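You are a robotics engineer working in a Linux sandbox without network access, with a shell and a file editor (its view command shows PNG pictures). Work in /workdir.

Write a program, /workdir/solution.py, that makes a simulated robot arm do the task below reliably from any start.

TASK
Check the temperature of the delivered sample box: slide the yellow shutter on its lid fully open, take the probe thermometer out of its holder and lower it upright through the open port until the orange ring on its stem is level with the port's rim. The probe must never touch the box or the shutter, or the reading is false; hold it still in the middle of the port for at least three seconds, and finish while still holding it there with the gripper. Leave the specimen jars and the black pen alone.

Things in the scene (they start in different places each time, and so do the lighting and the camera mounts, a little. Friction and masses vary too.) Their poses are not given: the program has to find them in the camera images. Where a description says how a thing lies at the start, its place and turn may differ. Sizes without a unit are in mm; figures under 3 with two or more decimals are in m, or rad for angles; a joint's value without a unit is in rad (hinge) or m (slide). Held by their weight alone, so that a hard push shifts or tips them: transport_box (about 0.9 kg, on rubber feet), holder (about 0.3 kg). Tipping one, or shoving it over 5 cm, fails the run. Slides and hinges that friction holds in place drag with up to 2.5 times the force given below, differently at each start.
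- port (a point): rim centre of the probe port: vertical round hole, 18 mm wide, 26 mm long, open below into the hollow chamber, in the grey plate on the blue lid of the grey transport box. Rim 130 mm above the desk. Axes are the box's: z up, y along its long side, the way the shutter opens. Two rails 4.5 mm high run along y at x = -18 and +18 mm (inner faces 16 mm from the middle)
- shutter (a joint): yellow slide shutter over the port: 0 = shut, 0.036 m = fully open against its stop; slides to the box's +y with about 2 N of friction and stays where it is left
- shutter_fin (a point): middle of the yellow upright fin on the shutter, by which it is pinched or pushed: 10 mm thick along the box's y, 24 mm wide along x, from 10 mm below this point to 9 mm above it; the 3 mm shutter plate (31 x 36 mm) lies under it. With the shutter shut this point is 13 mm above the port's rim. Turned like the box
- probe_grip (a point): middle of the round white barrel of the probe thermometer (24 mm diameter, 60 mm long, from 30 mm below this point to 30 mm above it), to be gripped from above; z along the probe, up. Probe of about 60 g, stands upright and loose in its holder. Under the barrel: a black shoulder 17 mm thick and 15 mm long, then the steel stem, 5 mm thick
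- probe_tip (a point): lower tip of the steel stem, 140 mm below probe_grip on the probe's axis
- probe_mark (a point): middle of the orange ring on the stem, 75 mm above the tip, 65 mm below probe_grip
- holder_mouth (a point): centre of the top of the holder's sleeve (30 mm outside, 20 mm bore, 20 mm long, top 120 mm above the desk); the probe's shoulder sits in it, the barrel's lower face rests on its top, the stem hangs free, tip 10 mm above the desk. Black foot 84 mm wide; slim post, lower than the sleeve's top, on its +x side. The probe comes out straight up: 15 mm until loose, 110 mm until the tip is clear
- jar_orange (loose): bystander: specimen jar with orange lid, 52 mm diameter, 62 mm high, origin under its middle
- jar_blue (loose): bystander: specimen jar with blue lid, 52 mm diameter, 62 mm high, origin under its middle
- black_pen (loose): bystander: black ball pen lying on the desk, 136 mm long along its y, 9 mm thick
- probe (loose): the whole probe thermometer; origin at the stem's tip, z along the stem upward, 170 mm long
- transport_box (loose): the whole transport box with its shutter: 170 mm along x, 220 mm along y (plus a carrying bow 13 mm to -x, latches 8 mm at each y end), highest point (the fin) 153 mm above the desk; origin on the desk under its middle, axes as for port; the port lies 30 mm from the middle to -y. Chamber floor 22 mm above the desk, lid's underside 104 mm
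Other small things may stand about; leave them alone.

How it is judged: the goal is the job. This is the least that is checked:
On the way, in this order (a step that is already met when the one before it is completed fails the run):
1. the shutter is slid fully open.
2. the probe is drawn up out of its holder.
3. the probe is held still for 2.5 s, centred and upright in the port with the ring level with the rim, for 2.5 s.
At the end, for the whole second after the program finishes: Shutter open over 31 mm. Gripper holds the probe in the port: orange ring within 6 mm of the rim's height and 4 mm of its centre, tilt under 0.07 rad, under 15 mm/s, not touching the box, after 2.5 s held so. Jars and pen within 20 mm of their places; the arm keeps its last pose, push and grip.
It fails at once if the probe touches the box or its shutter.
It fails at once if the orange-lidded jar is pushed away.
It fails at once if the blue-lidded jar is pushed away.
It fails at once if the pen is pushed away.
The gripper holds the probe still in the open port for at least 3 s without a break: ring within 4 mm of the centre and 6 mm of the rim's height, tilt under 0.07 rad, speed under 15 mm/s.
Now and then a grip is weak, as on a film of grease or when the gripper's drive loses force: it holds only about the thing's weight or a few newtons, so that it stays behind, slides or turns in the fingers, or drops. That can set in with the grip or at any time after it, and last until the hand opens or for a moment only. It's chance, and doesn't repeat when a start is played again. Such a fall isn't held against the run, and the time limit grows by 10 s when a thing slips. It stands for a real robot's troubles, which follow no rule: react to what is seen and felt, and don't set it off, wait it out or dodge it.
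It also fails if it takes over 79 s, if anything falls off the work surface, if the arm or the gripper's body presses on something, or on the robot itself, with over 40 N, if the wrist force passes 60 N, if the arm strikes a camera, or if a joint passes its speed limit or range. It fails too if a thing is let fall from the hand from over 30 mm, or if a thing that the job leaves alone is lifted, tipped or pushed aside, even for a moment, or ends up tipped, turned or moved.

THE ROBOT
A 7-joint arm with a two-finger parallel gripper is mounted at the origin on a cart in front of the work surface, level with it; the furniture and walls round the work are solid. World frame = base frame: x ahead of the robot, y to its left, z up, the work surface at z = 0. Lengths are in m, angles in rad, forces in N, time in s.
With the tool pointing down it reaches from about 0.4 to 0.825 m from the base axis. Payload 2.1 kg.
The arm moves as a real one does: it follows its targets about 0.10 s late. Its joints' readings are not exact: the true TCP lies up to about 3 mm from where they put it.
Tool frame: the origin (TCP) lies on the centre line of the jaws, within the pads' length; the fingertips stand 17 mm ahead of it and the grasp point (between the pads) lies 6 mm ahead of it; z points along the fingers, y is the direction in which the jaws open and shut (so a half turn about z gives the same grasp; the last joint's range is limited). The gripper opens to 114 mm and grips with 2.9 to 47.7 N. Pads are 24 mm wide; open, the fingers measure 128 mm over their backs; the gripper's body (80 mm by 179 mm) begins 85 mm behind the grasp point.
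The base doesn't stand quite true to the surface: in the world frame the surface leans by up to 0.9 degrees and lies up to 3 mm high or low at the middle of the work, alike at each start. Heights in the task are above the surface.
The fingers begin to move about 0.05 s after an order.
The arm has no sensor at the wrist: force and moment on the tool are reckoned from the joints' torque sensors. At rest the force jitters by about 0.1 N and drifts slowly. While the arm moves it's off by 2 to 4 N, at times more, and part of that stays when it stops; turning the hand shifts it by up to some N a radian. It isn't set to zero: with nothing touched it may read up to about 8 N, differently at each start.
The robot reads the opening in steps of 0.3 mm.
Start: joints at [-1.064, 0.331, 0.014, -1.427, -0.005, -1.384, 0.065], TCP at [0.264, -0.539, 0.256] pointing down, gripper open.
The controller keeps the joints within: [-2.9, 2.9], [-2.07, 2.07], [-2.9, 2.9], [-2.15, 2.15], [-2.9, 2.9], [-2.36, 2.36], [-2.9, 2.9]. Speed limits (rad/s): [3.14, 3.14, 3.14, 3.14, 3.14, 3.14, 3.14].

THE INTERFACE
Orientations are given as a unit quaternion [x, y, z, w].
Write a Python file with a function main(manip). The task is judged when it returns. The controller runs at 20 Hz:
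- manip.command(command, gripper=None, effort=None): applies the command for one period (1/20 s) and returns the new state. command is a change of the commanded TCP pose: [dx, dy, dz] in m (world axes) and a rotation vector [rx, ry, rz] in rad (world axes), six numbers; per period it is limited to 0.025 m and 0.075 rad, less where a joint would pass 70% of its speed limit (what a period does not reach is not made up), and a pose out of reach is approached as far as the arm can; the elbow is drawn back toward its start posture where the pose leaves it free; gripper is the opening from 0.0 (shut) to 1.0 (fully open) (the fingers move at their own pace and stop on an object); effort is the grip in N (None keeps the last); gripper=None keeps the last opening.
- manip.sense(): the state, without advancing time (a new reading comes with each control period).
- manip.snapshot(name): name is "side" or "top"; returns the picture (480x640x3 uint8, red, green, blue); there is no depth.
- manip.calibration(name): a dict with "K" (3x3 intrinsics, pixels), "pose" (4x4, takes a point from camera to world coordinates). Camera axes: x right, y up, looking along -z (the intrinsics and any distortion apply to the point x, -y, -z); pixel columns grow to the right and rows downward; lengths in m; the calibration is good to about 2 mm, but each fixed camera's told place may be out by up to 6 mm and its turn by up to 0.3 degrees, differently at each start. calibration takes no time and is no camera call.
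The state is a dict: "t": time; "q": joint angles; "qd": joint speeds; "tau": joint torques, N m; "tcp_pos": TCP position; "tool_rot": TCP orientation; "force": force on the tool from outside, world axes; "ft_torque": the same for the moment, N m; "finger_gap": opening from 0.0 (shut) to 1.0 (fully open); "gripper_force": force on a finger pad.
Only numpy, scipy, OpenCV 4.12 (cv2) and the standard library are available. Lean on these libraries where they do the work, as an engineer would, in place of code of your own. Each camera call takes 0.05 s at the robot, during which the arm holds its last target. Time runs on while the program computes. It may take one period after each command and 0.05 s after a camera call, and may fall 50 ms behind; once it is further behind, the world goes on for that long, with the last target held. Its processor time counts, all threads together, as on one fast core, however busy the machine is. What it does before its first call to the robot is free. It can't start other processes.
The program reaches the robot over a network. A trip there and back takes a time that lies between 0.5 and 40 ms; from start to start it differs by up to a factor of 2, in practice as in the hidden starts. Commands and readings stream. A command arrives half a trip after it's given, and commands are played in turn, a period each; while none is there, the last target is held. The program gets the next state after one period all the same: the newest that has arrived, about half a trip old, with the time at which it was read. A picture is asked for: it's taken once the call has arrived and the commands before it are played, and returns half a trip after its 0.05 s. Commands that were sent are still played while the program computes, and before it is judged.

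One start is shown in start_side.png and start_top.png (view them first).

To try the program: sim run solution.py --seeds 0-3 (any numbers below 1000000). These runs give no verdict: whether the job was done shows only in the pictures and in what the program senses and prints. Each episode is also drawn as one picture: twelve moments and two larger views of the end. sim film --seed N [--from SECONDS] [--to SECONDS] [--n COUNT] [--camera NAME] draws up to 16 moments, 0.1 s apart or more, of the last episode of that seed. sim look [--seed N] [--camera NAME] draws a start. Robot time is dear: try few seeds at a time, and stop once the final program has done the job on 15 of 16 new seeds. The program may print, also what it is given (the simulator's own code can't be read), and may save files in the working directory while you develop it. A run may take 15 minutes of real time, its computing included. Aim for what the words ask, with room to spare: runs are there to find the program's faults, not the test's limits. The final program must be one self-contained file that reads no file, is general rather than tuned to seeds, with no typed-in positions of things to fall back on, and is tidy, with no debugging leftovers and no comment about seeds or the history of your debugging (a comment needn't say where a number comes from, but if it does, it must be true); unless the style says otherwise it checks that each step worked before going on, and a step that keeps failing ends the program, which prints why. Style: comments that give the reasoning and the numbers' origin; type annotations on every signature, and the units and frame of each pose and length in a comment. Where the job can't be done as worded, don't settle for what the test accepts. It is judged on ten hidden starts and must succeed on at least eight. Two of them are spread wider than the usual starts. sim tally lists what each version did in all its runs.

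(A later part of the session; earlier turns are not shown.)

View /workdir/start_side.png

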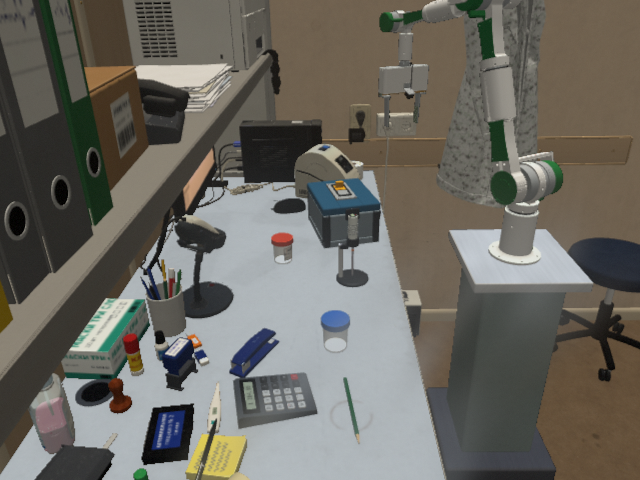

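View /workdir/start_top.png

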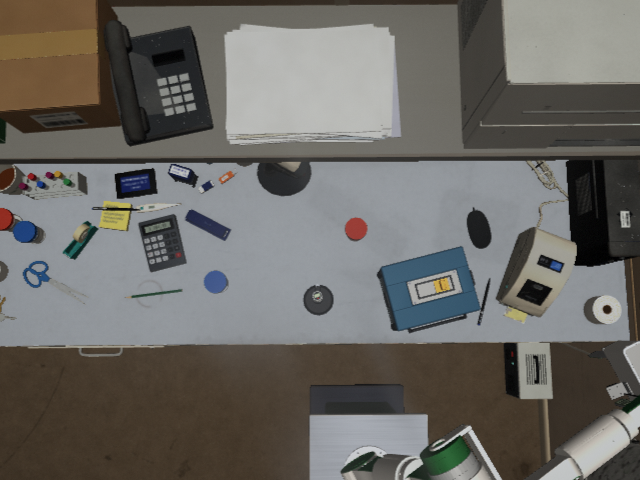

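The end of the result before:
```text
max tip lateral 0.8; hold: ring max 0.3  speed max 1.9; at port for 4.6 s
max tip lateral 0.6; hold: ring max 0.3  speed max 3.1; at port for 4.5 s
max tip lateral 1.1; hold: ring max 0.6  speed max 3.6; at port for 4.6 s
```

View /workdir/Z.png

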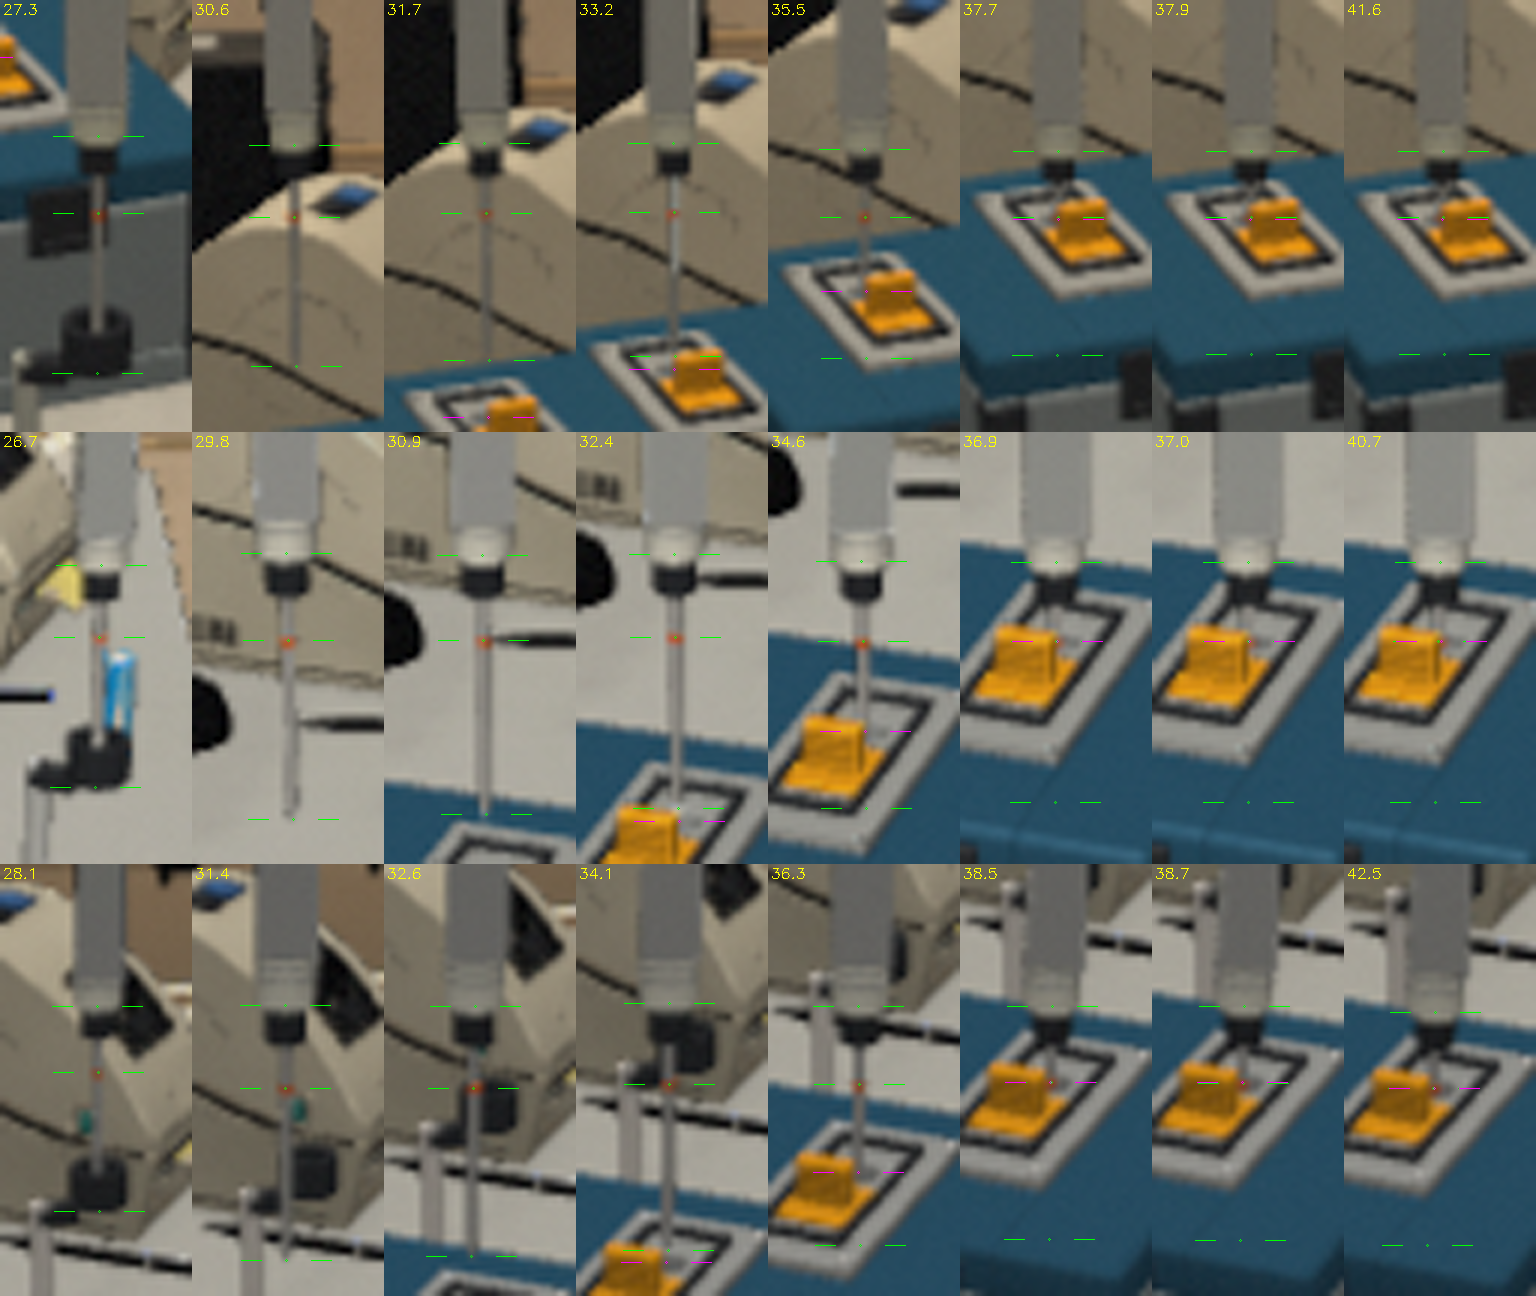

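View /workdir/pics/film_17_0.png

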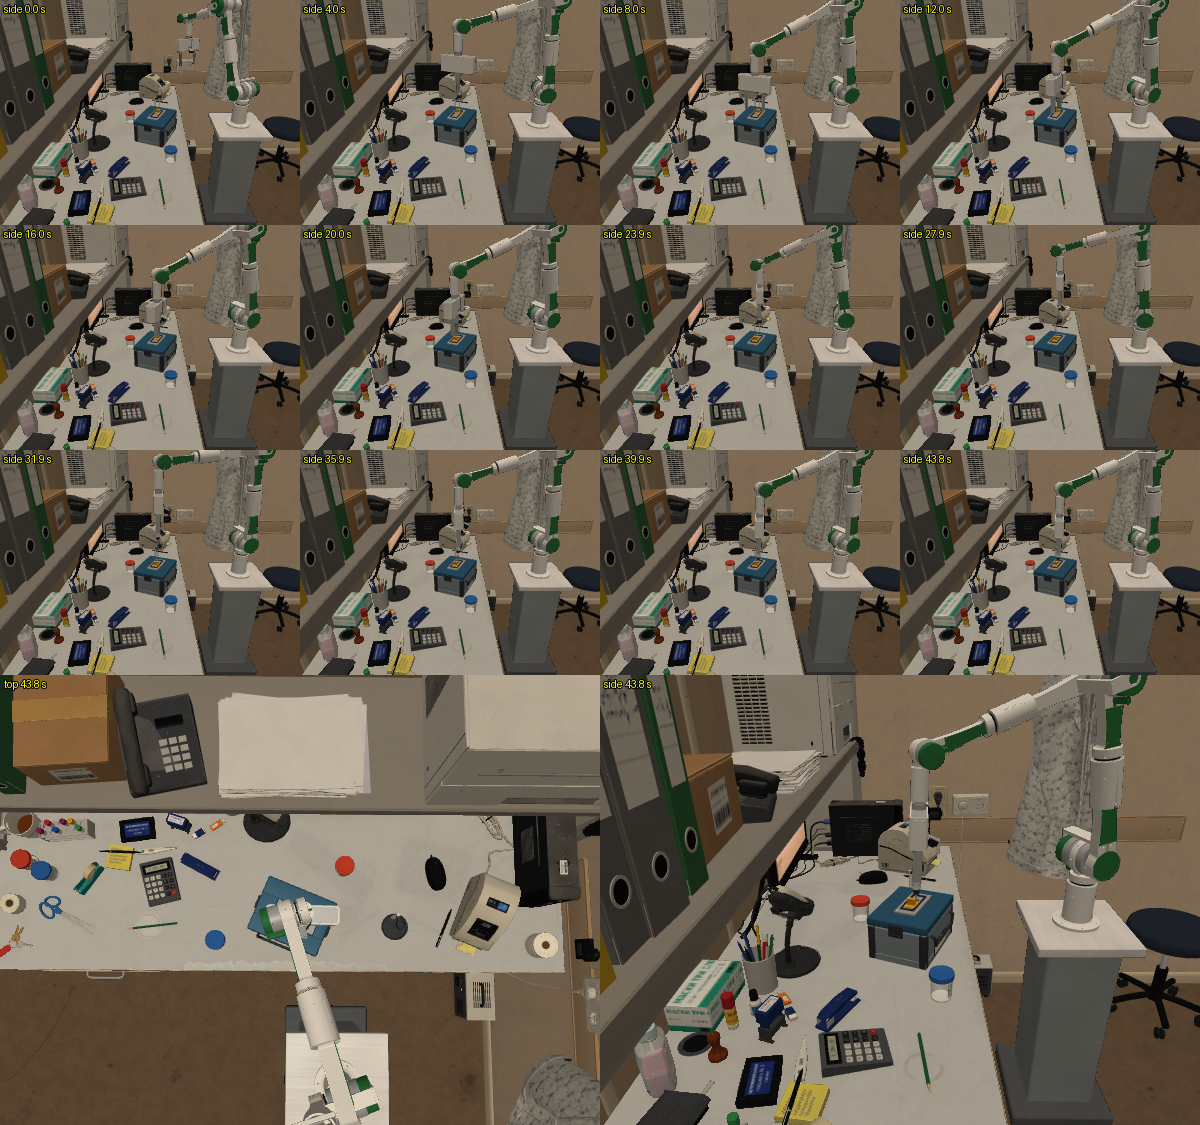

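```bash
cd /workdir; sim run dev.py --seeds 3-10 > o.txt; grep -vE "feel_fin|slide_sh|drawn" o.txt | awk '!/seat/ || (++n[s]<=5); /^seed/{s=$2}' | cut -c1-150; python3 insp.py 8
```

```text
seed 3: ran (52.53 s, 0.67 s of it while the program computed)
  peaks (forces smoothed over 0.04 s; joint_speed as a share of its limit): {'wrist_N': 16.36, 'joint_speed': 0.41}
  printed:
    0.1 survey [ 552.3 -190.1  130. ] 0.068 2.8
    12.5 measure_fin [ 553.8 -183.4  130. ] 0.068 2.8
    21.4 open_shutter [ 553.8 -183.4  130. ] 0.069 36.0
    26.0 seat [ 1.2  1.3 -2.7  1. ] ring [-116.4  270.8   39. ] F 9.3
    26.1 seat [ 1.1  1.6 -1.6  1. ] ring [-116.4  270.8   38.8] F 9.3
    29.2 s, take_reading: the grip on the probe is weak
    36.7 seat [ 1.2  1.  -0.9  1.1] ring [-116.1  271.2   39.2] F 30.0
    40.1 seat [ 0.9  0.1 -4.7  0.6] ring [  2.1   0.5 138.7] F 30.0
    41.3 seat [0.7 0.1 0.8 0.7] ring [  0.6   0.2 105.4] F 30.0
    Done: the probe is held in the open port.
seed 4: ran (43.28 s, 0.5 s of it while the program computed)
  peaks (forces smoothed over 0.04 s; joint_speed as a share of its limit): {'wrist_N': 23.43, 'joint_speed': 0.41}
  printed:
    0.1 survey [544.8 170.9 130. ] -0.339 4.3
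    14.0 measure_fin [550.1 168.7 128.4] -0.339 4.3
    22.5 open_shutter [550.3 169.1 128.4] -0.339 36.0
    28.1 seat [ 1.4  1.5 -0.3  1.4] ring [ -18.  -193.6   39.1] F 30.0
    31.0 seat [ 2.6  1.4 -9.1  2. ] ring [  2.4  -0.2 138.5] F 30.0
    32.1 seat [ 2.5  1.3 -8.5  2. ] ring [-3.000e-01 -1.000e-01  1.057e+02] F 30.0
    33.7 seat [ 2.   0.7 -3.2  1.8] ring [-0.2 -0.  81.6] F 30.0
    35.9 seat [ 2.1  0.8 -1.5  2. ] ring [ 0.4  0.  40.1] F 30.0
    Done: the probe is held in the open port.
seed 5: ran (41.53 s, 0.5 s of it while the program computed)
  peaks (forces smoothed over 0.04 s; joint_speed as a share of its limit): {'wrist_N': 18.99, 'joint_speed': 0.51}
  printed:
    0.1 survey [ 505.3 -173.1  130. ] -0.174 5.0
    12.1 measure_fin [ 507.9 -173.8  130. ] -0.174 5.0
    20.9 open_shutter [ 508.  -173.5  130. ] -0.174 36.3
    25.9 seat [-0.2  1.  -0.5 -0.2] ring [ 52.5 273.   39.4] F 30.0
    29.1 seat [-0.5  1.5  2.1 -0.4] ring [1.000e-01 2.000e-01 1.374e+02] F 30.0
    30.3 seat [ 0.1  1.3 -4.5 -0.2] ring [ 3.000e-01 -1.000e-01  1.046e+02] F 30.0
    31.8 seat [-0.1  1.4 -0.2 -0.1] ring [ 0.1 -0.  81.4] F 30.0
    34.0 seat [-0.7  1.6  9.7 -0.1] ring [-0.1  0.  39.6] F 30.0
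    Done: the probe is held in the open port.
seed 6: ran (44.48 s, 0.38 s of it while the program computed)
  peaks (forces smoothed over 0.04 s; joint_speed as a share of its limit): {'wrist_N': 21.58, 'joint_speed': 0.42}
  printed:
    0.1 survey [477.9 168.8 130. ] -0.096 5.3
    14.2 measure_fin [479.6 172.  128.5] -0.096 5.3
    22.8 open_shutter [479.6 172.6 128.5] -0.096 36.0
    28.8 seat [ -1.2  -0.7 -18.2  -2.4] ring [  -3.7 -305.5   41.3] F 30.0
    32.2 seat [-0.9 -0.7  0.5 -0.9] ring [ -0.7  -0.4 139.9] F 30.0
    33.3 seat [ -0.   -0.3 -18.1  -1.2] ring [ -0.9  -0.2 103.9] F 30.0
    34.8 seat [-1.2 -0.6  6.  -0.8] ring [-0.1 -0.3 81.4] F 30.0
    37.0 seat [-0.5 -0.8  0.3 -0.5] ring [ 0.8  0.4 40.3] F 30.0
    Done: the probe is held in the open port.
seed 7: ran (43.48 s, 0.5 s of it while the program computed)
  peaks (forces smoothed over 0.04 s; joint_speed as a share of its limit): {'wrist_N': 18.97, 'joint_speed': 0.43}
  printed:
    0.1 survey [474.5 -44.9 130. ] -0.217 2.3
    13.9 measure_fin [475.8 -43.1 129.4] -0.217 2.3
    22.8 open_shutter [475.8 -43.  129.4] -0.215 36.3
    28.2 seat [  2.5   1.6 -17.3   1.4] ring [ 23.1 207.6  38.6] F 30.0
    31.2 seat [ 0.8  1.3 -3.5  0.5] ring [  1.9   4.2 137.8] F 30.0
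    32.3 seat [  2.8   2.1 -22.6   1.4] ring [  1.2  -0.  104.1] F 30.0
    33.8 seat [ 0.9  1.7 -3.4  0.7] ring [-0.7 -0.  81.6] F 30.0
    36.0 seat [ 1.3  1.8 -2.   1.2] ring [ 0.6  0.1 39.9] F 30.0
    Done: the probe is held in the open port.
seed 8: ran (46.31 s, 0.47 s of it while the program computed)
  peaks (forces smoothed over 0.04 s; joint_speed as a share of its limit): {'wrist_N': 18.7, 'joint_speed': 0.41}
  printed:
    0.1 survey [545.8 151.4 130. ] 0.23 0.8
    14.9 measure_fin [547.2 157.1 128.4] 0.23 0.8
    24.0 open_shutter [547.2 157.2 128.4] 0.231 36.3
    30.0 seat [  2.    1.5 -23.2   0.5] ring [ -99.4 -375.9   39.1] F 30.0
    34.0 seat [ 1.5 -0.3 -6.5  1. ] ring [  1.2  -0.4 139.5] F 30.0
    35.1 seat [ 1.1 -0.6 -0.2  1.1] ring [ -0.7  -0.3 104.6] F 30.0
    36.6 seat [ 0.8 -0.8  0.1  0.8] ring [-0.5 -0.1 81. ] F 30.0
    38.8 seat [ 1.  -1.  -5.2  0.6] ring [-0.1  0.  40.4] F 30.0
    Done: the probe is held in the open port.
seed 9: ran (52.53 s, 0.62 s of it while the program computed)
  peaks (forces smoothed over 0.04 s; joint_speed as a share of its limit): {'wrist_N': 19.65, 'joint_speed': 0.4}
  printed:
    0.1 survey [ 578.6 -166.4  130. ] 0.221 4.3
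    12.1 measure_fin [ 575.  -166.6  129.8] 0.221 4.3
    21.2 open_shutter [ 574.9 -166.4  129.8] 0.22 36.3
    26.1 seat [  0.9   1.9 -93.6  -5.2] ring [-95.9 380.9  38.9] F 30.0
    26.1 seat [  0.4   1.9 -90.   -5.5] ring [-96.1 380.9  39. ] F 30.0
    28.7 s, take_reading: the grip on the probe is weak
    36.2 seat [-1.5  2.3  6.7 -1.1] ring [-92.2 381.4  37.6] F 30.0
    40.2 seat [-0.6  1.7 -8.6 -1.2] ring [ -0.3   0.3 136.5] F 30.0
    41.3 seat [-0.6  1.2 -8.9 -1.2] ring [-1.000e-01 -0.000e+00  1.054e+02] F 30.0
    Done: the probe is held in the open port.
seed 10: ran (44.27 s, 0.41 s of it while the program computed)
  peaks (forces smoothed over 0.04 s; joint_speed as a share of its limit): {'wrist_N': 18.8, 'joint_speed': 0.41}
  printed:
    0.1 survey [533.5 100.2 130. ] -0.283 3.8
    13.8 measure_fin [534.7  98.7 128.7] -0.283 3.8
    22.5 open_shutter [534.7  98.9 128.7] -0.284 36.0
    28.3 seat [  1.8  -1.6 -18.6   0.6] ring [-124.8 -306.2   42.1] F 30.0
    31.9 seat [ 1.  -1.2 10.6  1.6] ring [  1.8  -0.7 140.4] F 30.0
    33.1 seat [  2.5  -1.4 -11.6   1.7] ring [ -0.7  -0.2 104.5] F 30.0
    34.6 seat [  2.1  -1.2 -11.6   1.3] ring [-1.1 -0.2 81.3] F 30.0
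    36.8 seat [  2.2  -1.4 -17.9   1. ] ring [ 0.1  0.1 39.9] F 30.0
    Done: the probe is held in the open port.
8 run
max tip lateral 1.3; hold: ring max 0.2  speed max 1.6; at port for 4.6 s
max tip lateral 1.2; hold: ring max 0.3  speed max 2.5; at port for 4.5 s
max tip lateral 3.4; hold: ring max 0.4  speed max 3.3; at port for 4.6 s
max tip lateral 0.6; hold: ring max 0.5  speed max 2.0; at port for 4.6 s
max tip lateral 1.6; hold: ring max 0.2  speed max 1.1; at port for 4.5 s
max tip lateral 1.2; hold: ring max 0.6  speed max 4.0; at port for 4.6 s
max tip lateral 1.2; hold: ring max 0.8  speed max 2.7; at port for 4.6 s
max tip lateral 0.2; hold: ring max 0.3  speed max 2.1; at port for 4.6 s
```

```bash
cd /workdir; cat > who.py <<'E'
import pickle,glob,sys,numpy as np
for i,f in enumerate(sorted(glob.glob('data/r_*.pkl'))[-int(sys.argv[1]):]):
    d=pickle.load(open(f,'rb'));print(i,(d['box'][0]*1e3).round(1),round(d['log'][-1][3]['t'],1))
E
python3 who.py 8
cat > lg3.py <<'E'
import pickle,glob,sys,numpy as np
from scipy.spatial.transform import Rotation as R
np.set_printoptions(suppress=True,linewidth=200)
d=pickle.load(open(sorted(glob.glob('data/r_*.pkl'))[-int(sys.argv[1]):][int(sys.argv[2])],'rb'))
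for i,(tag,p,r,s) in enumerate(d['log']):
    if float(sys.argv[3])<s['t']<float(sys.argv[4]) and i%int(sys.argv[5])==0:print(round(s['t'],2),tag,(p*1e3).round(1),((s['tcp_pos']-p)*1e3).round(1),((R.from_quat(s['tool_rot'])*R.from_quat(r).inv()).as_rotvec()*1e3).round(0),s['force'].round(1),round(s['finger_gap']*114,1),round(s['gripper_force'],1))
E
```

```text
0 [ 508.  -173.5  130. ] 40.1
1 [550.3 169.1 128.4] 41.9
2 [479.6 172.6 128.5] 43.1
3 [ 553.8 -183.4  130. ] 51.1
4 [475.8 -43.  129.4] 42.0
5 [547.2 157.2 128.4] 44.9
6 [534.7  98.9 128.7] 42.9
7 [ 574.9 -166.4  129.8] 51.1
```

```bash
cd /workdir; python3 lg3.py 8 7 22.8 30 2; echo; python3 lg3.py 8 3 23 30 3; echo; python3 lg3.py 8 2 34.7 38 2;  python3 insp.py 8 7,3,2
```

View /workdir/Z.png

```text
22.81 move/bring_ring/grip_probe [483.9 214.7 182.6] [ 1.8  0.7 22.3] [ 3. -3. -0.] [-4.   2.7  0.5] 60.0 0.0
22.91 move/bring_ring/grip_probe [483.9 214.7 167.6] [ 1.6  0.7 17.6] [ 3. -2. -0.] [-3.6  3.2 -1.4] 60.0 0.0
23.01 move/bring_ring/grip_probe [483.9 214.7 158.8] [ 1.4  0.6 11.1] [ 2. -2. -0.] [-2.1  3.6  0.1] 60.0 0.0
23.11 move/bring_ring/grip_probe [483.9 214.7 155.9] [1.1 0.3 4.7] [ 2. -1. -1.] [-2.5  2.3 -1.5] 60.0 0.0
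23.21 wait/rest/bring_ring [483.9 214.7 155.8] [ 1.1 -0.1  1.3] [ 1. -1. -1.] [-2.5  3.  -1.3] 60.0 0.0
23.31 wait/rest/bring_ring [483.9 214.7 155.8] [ 1.1 -0.2  0.8] [ 1. -2. -0.] [-2.2  3.9 -0.2] 60.0 0.0
23.41 wait/rest/bring_ring [483.9 214.7 155.8] [ 0.6 -0.2  0.5] [ 1. -1. -0.] [-2.4  4.6 -0.6] 60.0 0.0
23.51 wait/rest/bring_ring [483.9 214.7 155.8] [ 0.3 -0.2  0.2] [ 0. -0. -0.] [-1.7  4.4 -0.8] 60.0 0.0
23.61 wait/rest/bring_ring [483.9 214.7 155.8] [-0.1 -0.4 -0.1] [-0.  0.  0.] [-1.8  3.4 -1.2] 60.0 0.0
23.71 grip_probe/take_reading/attempt [483.8 214.5 155.7] [-0.4 -0.3 -0.4] [-0.  1.  0.] [-1.6  3.1 -1.1] 58.6 0.0
23.81 grip_probe/take_reading/attempt [483.8 214.5 155.7] [-0.7 -0.4 -0.7] [-1.  1.  0.] [-2.2  3.2 -1.4] 47.4 0.0
23.91 grip_probe/take_reading/attempt [483.8 214.5 155.7] [-0.5 -0.4 -0.6] [-0.  1.  0.] [-2.4  3.  -0.8] 34.2 0.0
24.01 grip_probe/take_reading/attempt [483.8 214.5 155.7] [-0.1 -0.1 -0.2] [-0.  0.  0.] [-2.1  1.7 -1.5] 26.1 0.0
24.11 wait/grip_probe/take_reading [483.8 214.5 155.7] [ 0.2  0.1 -0.1] [ 1. -0.  0.] [-2.3  1.6 -2.6] 23.5 30.0
24.21 wait/grip_probe/take_reading [483.8 214.5 155.7] [ 0.2  0.1 -0. ] [ 0. -0.  0.] [-2.5  1.8 -2.9] 23.5 30.0
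24.31 wait/grip_probe/take_reading [483.8 214.5 155.7] [0.3 0.1 0.1] [ 0. -0.  0.] [-2.3  2.  -2.5] 23.5 30.0
24.41 move/draw_probe/take_reading [483.8 214.5 155.9] [ 0.4  0.1 -0. ] [ 0. -0.  0.] [-1.9  1.9 -2.8] 23.5 30.0
24.51 move/draw_probe/take_reading [483.8 214.5 157.5] [ 0.3  0.1 -1.2] [ 0. -0.  0.] [-1.9  1.8 -2.9] 23.5 30.0
24.61 move/draw_probe/take_reading [483.8 214.5 161.1] [ 0.3  0.1 -3.7] [-0.  1.  0.] [-1.8  1.6 -3.6] 23.5 30.0
24.71 move/draw_probe/take_reading [483.8 214.5 167. ] [ 0.1  0.  -7.3] [-1.  3. -0.] [-1.9  3.4 -2.1] 23.5 30.0
24.81 move/draw_probe/take_reading [483.8 214.5 175. ] [ 0.2 -0.  -9.6] [-1.  3. -0.] [-4.   3.3 -3.7] 23.5 30.0
24.91 move/draw_probe/take_reading [483.8 214.5 184.7] [  0.3   0.1 -10.7] [-1.  2. -0.] [-3.7  3.1 -4.5] 23.5 30.0
25.01 move/draw_probe/take_reading [483.8 214.5 195.5] [  0.5   0.1 -11.2] [-0.  1. -0.] [-2.5  3.1 -5.4] 23.5 30.0
25.11 move/draw_probe/take_reading [483.8 214.5 206.4] [  0.5   0.2 -11.1] [ 0. -0. -0.] [-3.7  4.1 -2.8] 23.5 30.0
25.21 move/draw_probe/take_reading [483.8 214.5 216.7] [  0.5   0.2 -10.4] [ 1. -1. -0.] [-2.4  3.8 -2.5] 23.5 30.0
25.31 move/draw_probe/take_reading [483.8 214.5 225.7] [ 0.5  0.2 -8.9] [ 1. -1. -0.] [-2.9  2.8 -3.6] 23.5 30.0
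25.41 move/draw_probe/take_reading [483.8 214.5 232.7] [ 0.5  0.2 -7. ] [ 1. -1. -0.] [-3.   2.4 -2.9] 23.5 30.0
25.51 move/draw_probe/take_reading [483.8 214.5 237.4] [ 0.5  0.2 -4.7] [ 1. -1. -0.] [-2.3  2.4 -3.4] 23.5 30.0
25.61 move/draw_probe/take_reading [483.8 214.5 239.9] [ 0.5  0.2 -2.4] [ 1. -1. -0.] [-2.6  2.5 -3.2] 23.5 30.0
25.71 move/draw_probe/take_reading [483.8 214.5 240.7] [ 0.5  0.2 -0.6] [ 1. -1. -0.] [-1.7  2.2 -2.7] 23.5 30.0
25.81 wait/draw_probe/take_reading [483.8 214.5 240.7] [0.4 0.1 0.2] [ 0. -0. -0.] [-2.5  1.8 -3.2] 23.5 30.0
25.91 wait/draw_probe/take_reading [483.8 214.5 240.7] [0.3 0.1 0.4] [ 0. -0.  0.] [-2.8  1.8 -3.9] 23.5 30.0
26.01 wait/draw_probe/take_reading [483.8 214.5 240.7] [0.3 0.1 0.6] [ 1. -1.  0.] [-3.1  1.8 -3.7] 23.5 30.0
26.23 move/bring_ring/put_back [483.8 214.5 240.3] [0.4 0.1 1.1] [ 1. -0.  0.] [-3.1  2.4 -3.8] 23.5 30.0
26.33 move/bring_ring/put_back [483.8 214.5 237.9] [0.4 0.1 3.6] [1. 3. 0.] [-2.8  2.3 -3.5] 23.5 30.0
26.43 move/bring_ring/put_back [483.7 214.5 232.6] [1.5 0.7 7.7] [2. 5. 0.] [-2.2  3.3 -2.1] 23.5 30.0
26.53 move/bring_ring/put_back [483.6 214.5 224.5] [2.6 1.  9.6] [ 3.  7. -0.] [-2.   2.4 -1.7] 23.5 30.0
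26.63 move/bring_ring/put_back [483.4 214.6 214.5] [ 1.3 -0.2 11. ] [ 0. 14. -1.] [-3.2  3.3 -0.6] 23.5 30.0
26.73 move/bring_ring/put_back [483.2 214.6 203.8] [-0.2 -1.2 11.6] [-2. 21. -2.] [-2.9  3.6 -1.7] 23.5 30.0
26.83 move/bring_ring/put_back [483.1 214.6 193.8] [-0.2 -1.  11.1] [-2. 20. -1.] [-2.6  3.  -1.1] 23.5 30.0
26.93 move/bring_ring/put_back [482.9 214.6 185.7] [-0.4 -1.   9.1] [-2. 18. -1.] [-3.7  2.6 -0.8] 23.5 30.0
27.03 move/bring_ring/put_back [482.9 214.6 180.4] [-0.5 -1.   6.3] [-2. 14. -1.] [-3.2  2.2  0.1] 23.5 30.0
27.13 move/bring_ring/put_back [482.8 214.7 178. ] [-0.1 -0.7  3.4] [-1.  7. -1.] [-2.7  3.1 -0. ] 23.5 30.0
27.23 move/bring_ring/put_back [482.8 214.7 177.6] [ 0.  -0.4  1.3] [-0.  3. -1.] [-3.9  2.9 -0.7] 23.5 30.0
27.33 wait/rest/bring_ring [482.8 214.7 177.6] [ 0.3 -0.1  0.7] [ 0.  1. -0.] [-4.7  2.4 -0.1] 23.5 30.0
27.43 wait/rest/bring_ring [482.8 214.7 177.6] [ 0.4 -0.   0.8] [ 0. -0. -0.] [-3.4  2.9 -0.3] 23.5 30.0
27.53 wait/rest/bring_ring [482.8 214.7 177.6] [ 0.5 -0.1  0.8] [ 0. -1. -0.] [-3.4  2.9 -0.3] 23.5 30.0
27.63 wait/rest/bring_ring [482.8 214.7 177.6] [ 0.4 -0.1  0.9] [ 0. -1. -0.] [-3.3  2.8 -0.3] 23.5 30.0
27.73 put_back/take_reading/attempt [483.  214.6 177.1] [ 0.1 -0.   1.4] [ 0. -0. -0.] [-2.8  2.8 -0.6] 23.5 30.0
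27.83 put_back/take_reading/attempt [483.  214.6 175.1] [0.5 0.3 3.2] [ 1. -2.  0.] [-3.   2.3 -1.4] 23.5 30.0
27.93 put_back/take_reading/attempt [483.  214.6 173.1] [0.4 0.3 3.3] [ 1. -2.  0.] [-3.3  1.7 -0.8] 23.5 30.0
28.03 put_back/take_reading/attempt [483.  214.6 171.1] [0.3 0.2 2.8] [ 1. -1.  0.] [-4.   3.1 -1.8] 23.5 30.0
28.13 put_back/take_reading/attempt [483.  214.6 169.1] [0.3 0.2 2.4] [ 1. -1.  0.] [-3.9  2.2 -0.8] 23.5 30.0
28.23 put_back/take_reading/attempt [483.  214.6 167.1] [0.4 0.2 2.8] [ 0. -1.  0.] [-3.4  1.8  3.9] 23.5 30.0
28.33 wait/put_back/take_reading [483.  214.6 166.1] [0.8 0.5 3.7] [ 0. -2.  1.] [-5.9  1.1 11.6] 23.5 30.0
28.43 wait/put_back/take_reading [483.  214.6 166.1] [2.1 1.8 1. ] [ 4. -6.  1.] [-1.7  3.2  0.6] 29.9 0.0
28.53 wait/put_back/take_reading [483.  214.6 166.1] [-0.2  0.5 -0.3] [-0.  1.  1.] [-1.6  3.3 -1.2] 42.5 0.0
28.63 wait/put_back/take_reading [483.  214.6 166.1] [-0.3  0.2 -0.5] [-0.  1.  1.] [-2.2  4.1 -1.9] 55.7 0.0
28.73 move/rise/stand_clear [483.  214.6 166.4] [-0.3  0.1 -0.8] [-0.  1.  1.] [-2.4  3.2 -2. ] 59.4 0.0
28.83 move/rise/stand_clear [483.  214.6 171.9] [-0.4 -0.1 -6.4] [-1.  2.  0.] [-2.   4.1 -2. ] 60.0 0.0
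28.93 move/rise/stand_clear [483.  214.6 186.7] [ -2.3  -1.2 -18.6] [-4.  9. -0.] [-3.   3.5 -5.1] 60.0 0.0
29.03 move/rise/stand_clear [483.  214.6 207.9] [ -1.3  -1.3 -25.1] [-4.  7. -1.] [-3.   2.5 -3.6] 60.0 0.0
29.13 move/rise/stand_clear [483.  214.6 229.2] [ -0.7  -1.  -25.5] [-3.  6. -1.] [-1.3  2.8 -3.7] 60.0 0.0
29.23 move/rise/stand_clear [483.  214.6 244. ] [ -0.2  -0.9 -19.1] [-2.  4. -1.] [-2.7  2.3 -1.2] 60.0 0.0
29.33 move/rise/stand_clear [483.  214.6 249.5] [ 0.1 -0.8 -9.4] [-1.  3. -2.] [-3.2  2.1 -2.7] 60.0 0.0
29.43 move/stand_clear/grip_probe [483.  214.5 249.8] [ 0.2 -0.7 -2.8] [-1.  2. -2.] [-2.6  2.7 -3.5] 60.0 0.0
29.53 move/stand_clear/grip_probe [482.1 211.5 250.8] [ 0.8  2.1 -2.6] [-1.  2. -1.] [-3.   2.3 -2.9] 60.0 0.0
29.63 move/stand_clear/grip_probe [479.1 201.9 254. ] [ 2.6 11.1 -3.8] [-0. -2.  5.] [-1.2  1.4 -1.8] 60.0 0.0
29.73 move/stand_clear/grip_probe [473.6 184.  260. ] [ 6.2 22.8 -4.8] [ 3. -9. 11.] [-3.6  5.3 -0.8] 60.0 0.0
29.83 move/stand_clear/grip_probe [465.6 158.  268.7] [ 9.2 29.7 -7.7] [  3. -13.   9.] [-3.1  4.2 -2.5] 60.0 0.0
29.93 move/stand_clear/grip_probe [455.6 125.4 279.5] [ 10.7  35.4 -10. ] [  1. -12.   9.] [-2.2  3.8 -0.6] 60.0 0.0

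23.01 move/bring_ring/grip_probe [436.2  87.5 156.9] [-0.2  1.5  6.7] [0. 1. 4.] [ 0.1 -1.   0.3] 60.0 0.0
23.16 wait/rest/bring_ring [436.2  87.5 156. ] [-0.2  3.1  0.7] [0. 0. 8.] [-1.   1.5  0.3] 60.0 0.0
23.31 wait/rest/bring_ring [436.2  87.5 156. ] [0.1 0.6 0.2] [-1. -0.  3.] [0.8 1.6 0.3] 60.0 0.0
23.46 wait/rest/bring_ring [436.2  87.5 156. ] [-0.1 -1.  -0.1] [-1.  1. -1.] [ 0.4  1.  -0.3] 60.0 0.0
23.61 grip_probe/take_reading/attempt [435.9  86.9 155.7] [-0.3 -0.3 -0.3] [-0.  1. -0.] [ 0.3  0.9 -0.7] 60.0 0.0
23.76 grip_probe/take_reading/attempt [435.9  86.9 155.7] [-0.8 -0.1 -0.6] [-0.  2.  0.] [-0.2  1.7  0.1] 47.4 0.0
23.91 grip_probe/take_reading/attempt [435.9  86.9 155.7] [-0.3  0.2 -0.2] [-0.  1.  1.] [-1.3  1.1  0.5] 29.3 0.0
24.06 wait/grip_probe/take_reading [435.9  86.9 155.7] [0.1 0.4 0.1] [ 0. -0.  1.] [-0.9  0.8  0.3] 23.5 30.0
24.21 wait/grip_probe/take_reading [435.9  86.9 155.7] [0.2 0.4 0.2] [ 0. -0.  1.] [-1.3  1.1  0.2] 23.5 30.0
24.36 move/draw_probe/take_reading [435.9  86.9 156. ] [0.4 0.5 0.1] [ 0. -1.  1.] [-1.7  1.6  0.2] 23.8 9.3
24.51 move/draw_probe/take_reading [435.9  86.9 159.1] [ 0.5  0.5 -2.3] [ 0. -0.  1.] [-1.1  0.9 -0.2] 23.8 9.3
24.66 move/draw_probe/take_reading [435.9  86.9 167. ] [ 0.2  0.3 -6.9] [-1.  3.  1.] [-1.3  1.1 -1.7] 23.8 9.3
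24.81 move/draw_probe/take_reading [435.9  86.9 179.7] [ 0.3  0.4 -9.6] [-0.  2.  1.] [-0.6  0.2 -3.3] 23.8 9.3
24.96 move/draw_probe/take_reading [435.9  86.9 195.5] [  0.5   0.5 -11. ] [0. 0. 1.] [-0.9  0.4 -1.3] 23.8 9.3
25.11 move/draw_probe/take_reading [435.9  86.9 211.7] [  0.5   0.7 -10.8] [ 1. -1.  1.] [-2.   2.1 -2.2] 23.8 9.3
25.26 move/draw_probe/take_reading [435.9  86.9 225.7] [ 0.6  0.6 -8.9] [ 1. -1.  1.] [-0.5  0.2 -3. ] 23.8 9.3
25.41 move/draw_probe/take_reading [435.9  86.9 235.4] [ 0.6  0.5 -5.8] [ 1. -1.  1.] [-1.5  1.1 -1.4] 23.8 9.3
25.56 move/draw_probe/take_reading [435.9  86.9 239.9] [ 0.5  0.5 -2.4] [ 1. -1.  1.] [-0.7  0.8 -3. ] 23.8 9.3
25.71 move/draw_probe/take_reading [435.9  86.9 240.7] [ 0.5  0.5 -0. ] [ 0. -1.  1.] [-1.  -0.6 -1.2] 23.8 9.3
25.86 wait/draw_probe/take_reading [435.9  86.9 240.7] [0.4 0.4 0.4] [ 0. -1.  1.] [-0.6 -0.3 -1.4] 23.8 9.3
26.15 move/bring_ring/put_back [435.9  86.9 240.7] [0.4 0.4 0.7] [ 0. -1.  1.] [-0.7  0.4 -2. ] 23.8 9.3
26.3 move/bring_ring/put_back [435.9  87.  237.9] [0.4 0.4 3.5] [ 0. -1.  1.] [-1.2  0.4 -2.1] 23.8 9.3
26.45 move/bring_ring/put_back [435.8  87.  228.9] [ 2.1  0.7 10.2] [ 2. -6.  1.] [-1.2  1.7 -0.1] 23.8 9.3
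26.6 move/bring_ring/put_back [435.6  87.1 214.5] [ 1.9  0.5 12.4] [ 1. -5.  0.] [-0.3 -0.1  2. ] 23.8 9.3
26.75 move/bring_ring/put_back [435.4  87.3 198.6] [ 1.1  0.4 12. ] [ 0. -2.  1.] [-1.1  0.1 -0.3] 23.8 9.3
26.9 move/bring_ring/put_back [435.2  87.4 185.7] [0.7 0.4 9.2] [ 0. -1.  1.] [-0.1 -0.5  1. ] 23.8 9.3
27.05 move/bring_ring/put_back [435.1  87.4 178.9] [0.5 0.4 4.7] [ 0. -0.  1.] [-0.7  0.3  0.8] 23.8 9.3
27.2 move/bring_ring/put_back [435.1  87.4 177.6] [0.5 0.4 1.1] [ 0. -0.  1.] [-0.6 -1.1 -0.2] 23.8 9.3
27.35 wait/rest/bring_ring [435.1  87.4 177.6] [0.6 0.5 0.6] [ 0. -1.  1.] [-1.2 -1.2  0. ] 23.8 9.3
27.5 wait/rest/bring_ring [435.1  87.4 177.6] [0.5 0.4 0.5] [ 0. -1.  1.] [-1.6 -0.9 -0.5] 23.8 9.3
27.65 wait/rest/bring_ring [435.1  87.4 177.6] [0.4 0.4 0.4] [ 0. -1.  1.] [-1.5 -1.3 -0.8] 23.8 9.3
27.8 put_back/take_reading/attempt [435.3  87.7 174.8] [0.4 0.2 2.4] [ 0. -1.  0.] [-2.2 -1.6 -0.7] 23.8 9.3
27.95 put_back/take_reading/attempt [435.3  87.7 171.8] [0.4 0.2 2.4] [ 0. -1.  0.] [-1.6 -2.1  1.3] 23.8 9.3
28.1 put_back/take_reading/attempt [435.3  87.7 168.8] [0.3 0.2 2.3] [ 0. -0.  0.] [-2.4 -0.4  0.3] 23.8 9.3
28.25 put_back/take_reading/attempt [435.3  87.7 165.8] [0.3 0.2 2.3] [ 0. -0.  0.] [-0.5 -1.3  0.2] 23.8 9.3
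28.4 put_back/take_reading/attempt [435.3  87.7 162.8] [0.3 0.2 2.3] [ 0. -0.  0.] [-0.   0.3  0.6] 23.8 9.3
28.55 put_back/take_reading/attempt [435.3  87.7 159.8] [0.3 0.2 2.3] [ 0. -0.  0.] [-0.2  0.6  0.4] 23.8 9.3
28.7 put_back/take_reading/attempt [435.3  87.7 156.8] [0.3 0.2 2.3] [ 0. -0.  0.] [-0.   1.7  0.4] 23.8 9.3
28.85 wait/put_back/take_reading [435.3  87.7 154.8] [0.3 0.2 1.3] [ 0. -0.  0.] [-0.2  1.   0.1] 23.8 9.3
29.0 wait/put_back/take_reading [435.3  87.7 154.8] [0.4 0.2 0.4] [ 0. -1.  0.] [0.  0.6 0.7] 36.5 0.0
29.15 wait/put_back/take_reading [435.3  87.7 154.8] [0.4 0.2 0.3] [ 0. -1.  0.] [-0.1  1.   0.5] 55.7 0.0
29.3 move/rise/stand_clear [435.3  87.7 156.3] [ 0.3  0.2 -1.2] [ 0. -1.  0.] [-0.4  0.9  0.6] 59.7 0.0
29.45 move/rise/stand_clear [435.3  87.7 171.9] [ -2.9  -0.5 -15.1] [-2.  9.  0.] [ 1.4  1.6 -0.7] 60.0 0.0
29.6 move/rise/stand_clear [435.3  87.7 202.4] [ -3.2  -0.6 -24.5] [-2. 11.  0.] [-0.7  0.8 -1.7] 60.0 0.0
29.75 move/rise/stand_clear [435.3  87.7 232.8] [ -0.7  -0.4 -23.1] [-0.  4. -1.] [-0.3  1.1 -1.5] 60.0 0.0
29.9 move/rise/stand_clear [435.3  87.7 248.4] [ -0.2  -0.8 -11.7] [ 0.  2. -1.] [ 0.4 -0.5  0.2] 60.0 0.0

34.73 wait/rest/bring_ring [479.5 172.6 280.3] [-0.3 -0.3  0. ] [-1.  1. -0.] [-5.4  3.4  0.5] 23.5 30.0
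34.91 move/bring_ring/lower_and_hold [479.3 172.4 280.2] [-0.3 -0.1  0.1] [-0.  0.  0.] [-6.   3.  -0.3] 23.5 30.0
35.01 move/bring_ring/lower_and_hold [479.3 172.4 279.7] [-0.4 -0.1  0.6] [ 0. -0.  0.] [-6.3  2.7 -0.4] 23.5 30.0
35.11 move/bring_ring/lower_and_hold [479.4 172.4 278.6] [-0.3 -0.1  1.8] [ 1. -2.  0.] [-6.3  2.9 -0.3] 23.5 30.0
35.21 move/bring_ring/lower_and_hold [479.4 172.4 276.6] [0.  0.1 3.4] [ 1. -4.  0.] [-6.7  3.2 -0.3] 23.5 30.0
35.31 move/bring_ring/lower_and_hold [479.5 172.4 273.8] [0.8 0.5 4.9] [ 2. -6.  0.] [-7.7  3.  -0.1] 23.5 30.0
35.41 move/bring_ring/lower_and_hold [479.7 172.4 270.4] [1.6 0.9 6.2] [ 3. -8.  0.] [-6.5  3.7 -0.5] 23.5 30.0
35.51 move/bring_ring/lower_and_hold [479.8 172.4 266.3] [1.2 0.7 6.1] [ 2. -6.  0.] [-6.8  3.2  0.7] 23.5 30.0
35.61 move/bring_ring/lower_and_hold [480.  172.5 261.9] [0.9 0.6 5.8] [ 1. -5.  0.] [-5.8  0.9 -0.6] 23.5 30.0
35.71 move/bring_ring/lower_and_hold [480.2 172.5 257.3] [0.6 0.4 5.6] [ 1. -5.  0.] [-6.   1.2  1.4] 23.5 30.0
35.81 move/bring_ring/lower_and_hold [480.3 172.5 252.9] [0.5 0.4 5.3] [ 1. -4.  0.] [-7.   1.2  1.2] 23.5 30.0
35.91 move/bring_ring/lower_and_hold [480.5 172.5 248.8] [0.4 0.3 4.8] [ 1. -4.  0.] [-6.   2.8  0.9] 23.5 30.0
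36.01 move/bring_ring/lower_and_hold [480.6 172.5 245.3] [0.4 0.3 4.2] [ 1. -3.  0.] [-6.8  3.1  0.7] 23.5 30.0
36.11 move/bring_ring/lower_and_hold [480.7 172.5 242.6] [0.4 0.3 3.4] [ 1. -3.  0.] [-6.6  3.3  1.5] 23.5 30.0
36.21 move/bring_ring/lower_and_hold [480.8 172.5 240.6] [0.4 0.3 2.6] [ 1. -2.  0.] [-6.8  2.8  1.3] 23.5 30.0
36.31 move/bring_ring/lower_and_hold [480.8 172.5 239.5] [0.6 0.4 1.8] [ 1. -2.  0.] [-8.3  2.  -0. ] 23.5 30.0
36.41 move/bring_ring/lower_and_hold [480.8 172.5 239. ] [0.9 0.5 1.1] [ 1. -3.  0.] [-6.7  1.5  0.2] 23.5 30.0
36.51 move/bring_ring/lower_and_hold [480.8 172.5 238.9] [1.4 0.7 0.6] [ 2. -4.  0.] [-7.3  2.2  0.8] 23.5 30.0
36.61 wait/rest/bring_ring [480.8 172.5 238.9] [1.7 0.9 0.5] [ 2. -5.  0.] [-7.   1.4 -0.1] 23.5 30.0
36.71 wait/rest/bring_ring [480.8 172.5 238.9] [1.5 0.8 0.4] [ 2. -4.  0.] [-5.5  1.7  0.2] 23.5 30.0
36.81 wait/rest/bring_ring [480.8 172.5 238.9] [1.  0.6 0.3] [ 2. -3.  0.] [-5.8  2.   0.1] 23.5 30.0
36.91 wait/rest/bring_ring [480.8 172.5 238.9] [0.7 0.4 0.2] [ 1. -2.  0.] [-5.9  2.2 -0.4] 23.5 30.0
37.08 move/bring_ring/lower_and_hold [481.2 172.8 239. ] [0.  0.1 0. ] [ 0. -0.  0.] [-5.6  2.1 -0.5] 23.5 30.0
37.17 move/bring_ring/lower_and_hold [481.2 172.8 238.8] [-0.1  0.   0.2] [-0.  0.  0.] [-5.8  2.2 -0.6] 23.5 30.0
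37.27 move/bring_ring/lower_and_hold [481.2 172.7 237.9] [-0.1 -0.   0.9] [-0.  1.  0.] [-5.7  2.  -1. ] 23.5 30.0
37.38 move/bring_ring/lower_and_hold [481.1 172.7 236.3] [0.2 0.1 2.3] [0. 0. 0.] [-5.5  1.5 -1.3] 23.5 30.0
37.48 move/bring_ring/lower_and_hold [481.1 172.7 233.8] [0.7 0.3 3.5] [ 1. -1.  0.] [-7.1  0.3 -0.1] 23.5 30.0
37.58 move/bring_ring/lower_and_hold [481.  172.7 230.6] [0.6 0.3 4.1] [ 1. -0.  0.] [-7.6  2.2  0.6] 23.5 30.0
37.67 move/bring_ring/lower_and_hold [480.9 172.7 226.7] [0.4 0.2 4.6] [ 0. -0.  0.] [-7.1  2.2  1.3] 23.5 30.0
37.77 move/bring_ring/lower_and_hold [480.8 172.7 222.3] [0.4 0.2 5. ] [0. 0. 0.] [-7.3  1.2 -0.2] 23.5 30.0
37.88 move/bring_ring/lower_and_hold [480.6 172.6 217.7] [0.3 0.2 5.1] [0. 0. 0.] [-5.8  2.6  1.5] 23.5 30.0
37.98 move/bring_ring/lower_and_hold [480.5 172.6 213.2] [0.3 0.1 5. ] [0. 0. 0.] [-6.1  1.7  0.8] 23.5 30.0
max tip lateral 0.2; hold: ring max 0.3  speed max 2.1; at port for 4.6 s
max tip lateral 0.6; hold: ring max 0.5  speed max 2.0; at port for 4.6 s
max tip lateral 3.4; hold: ring max 0.4  speed max 3.3; at port for 4.6 s
```

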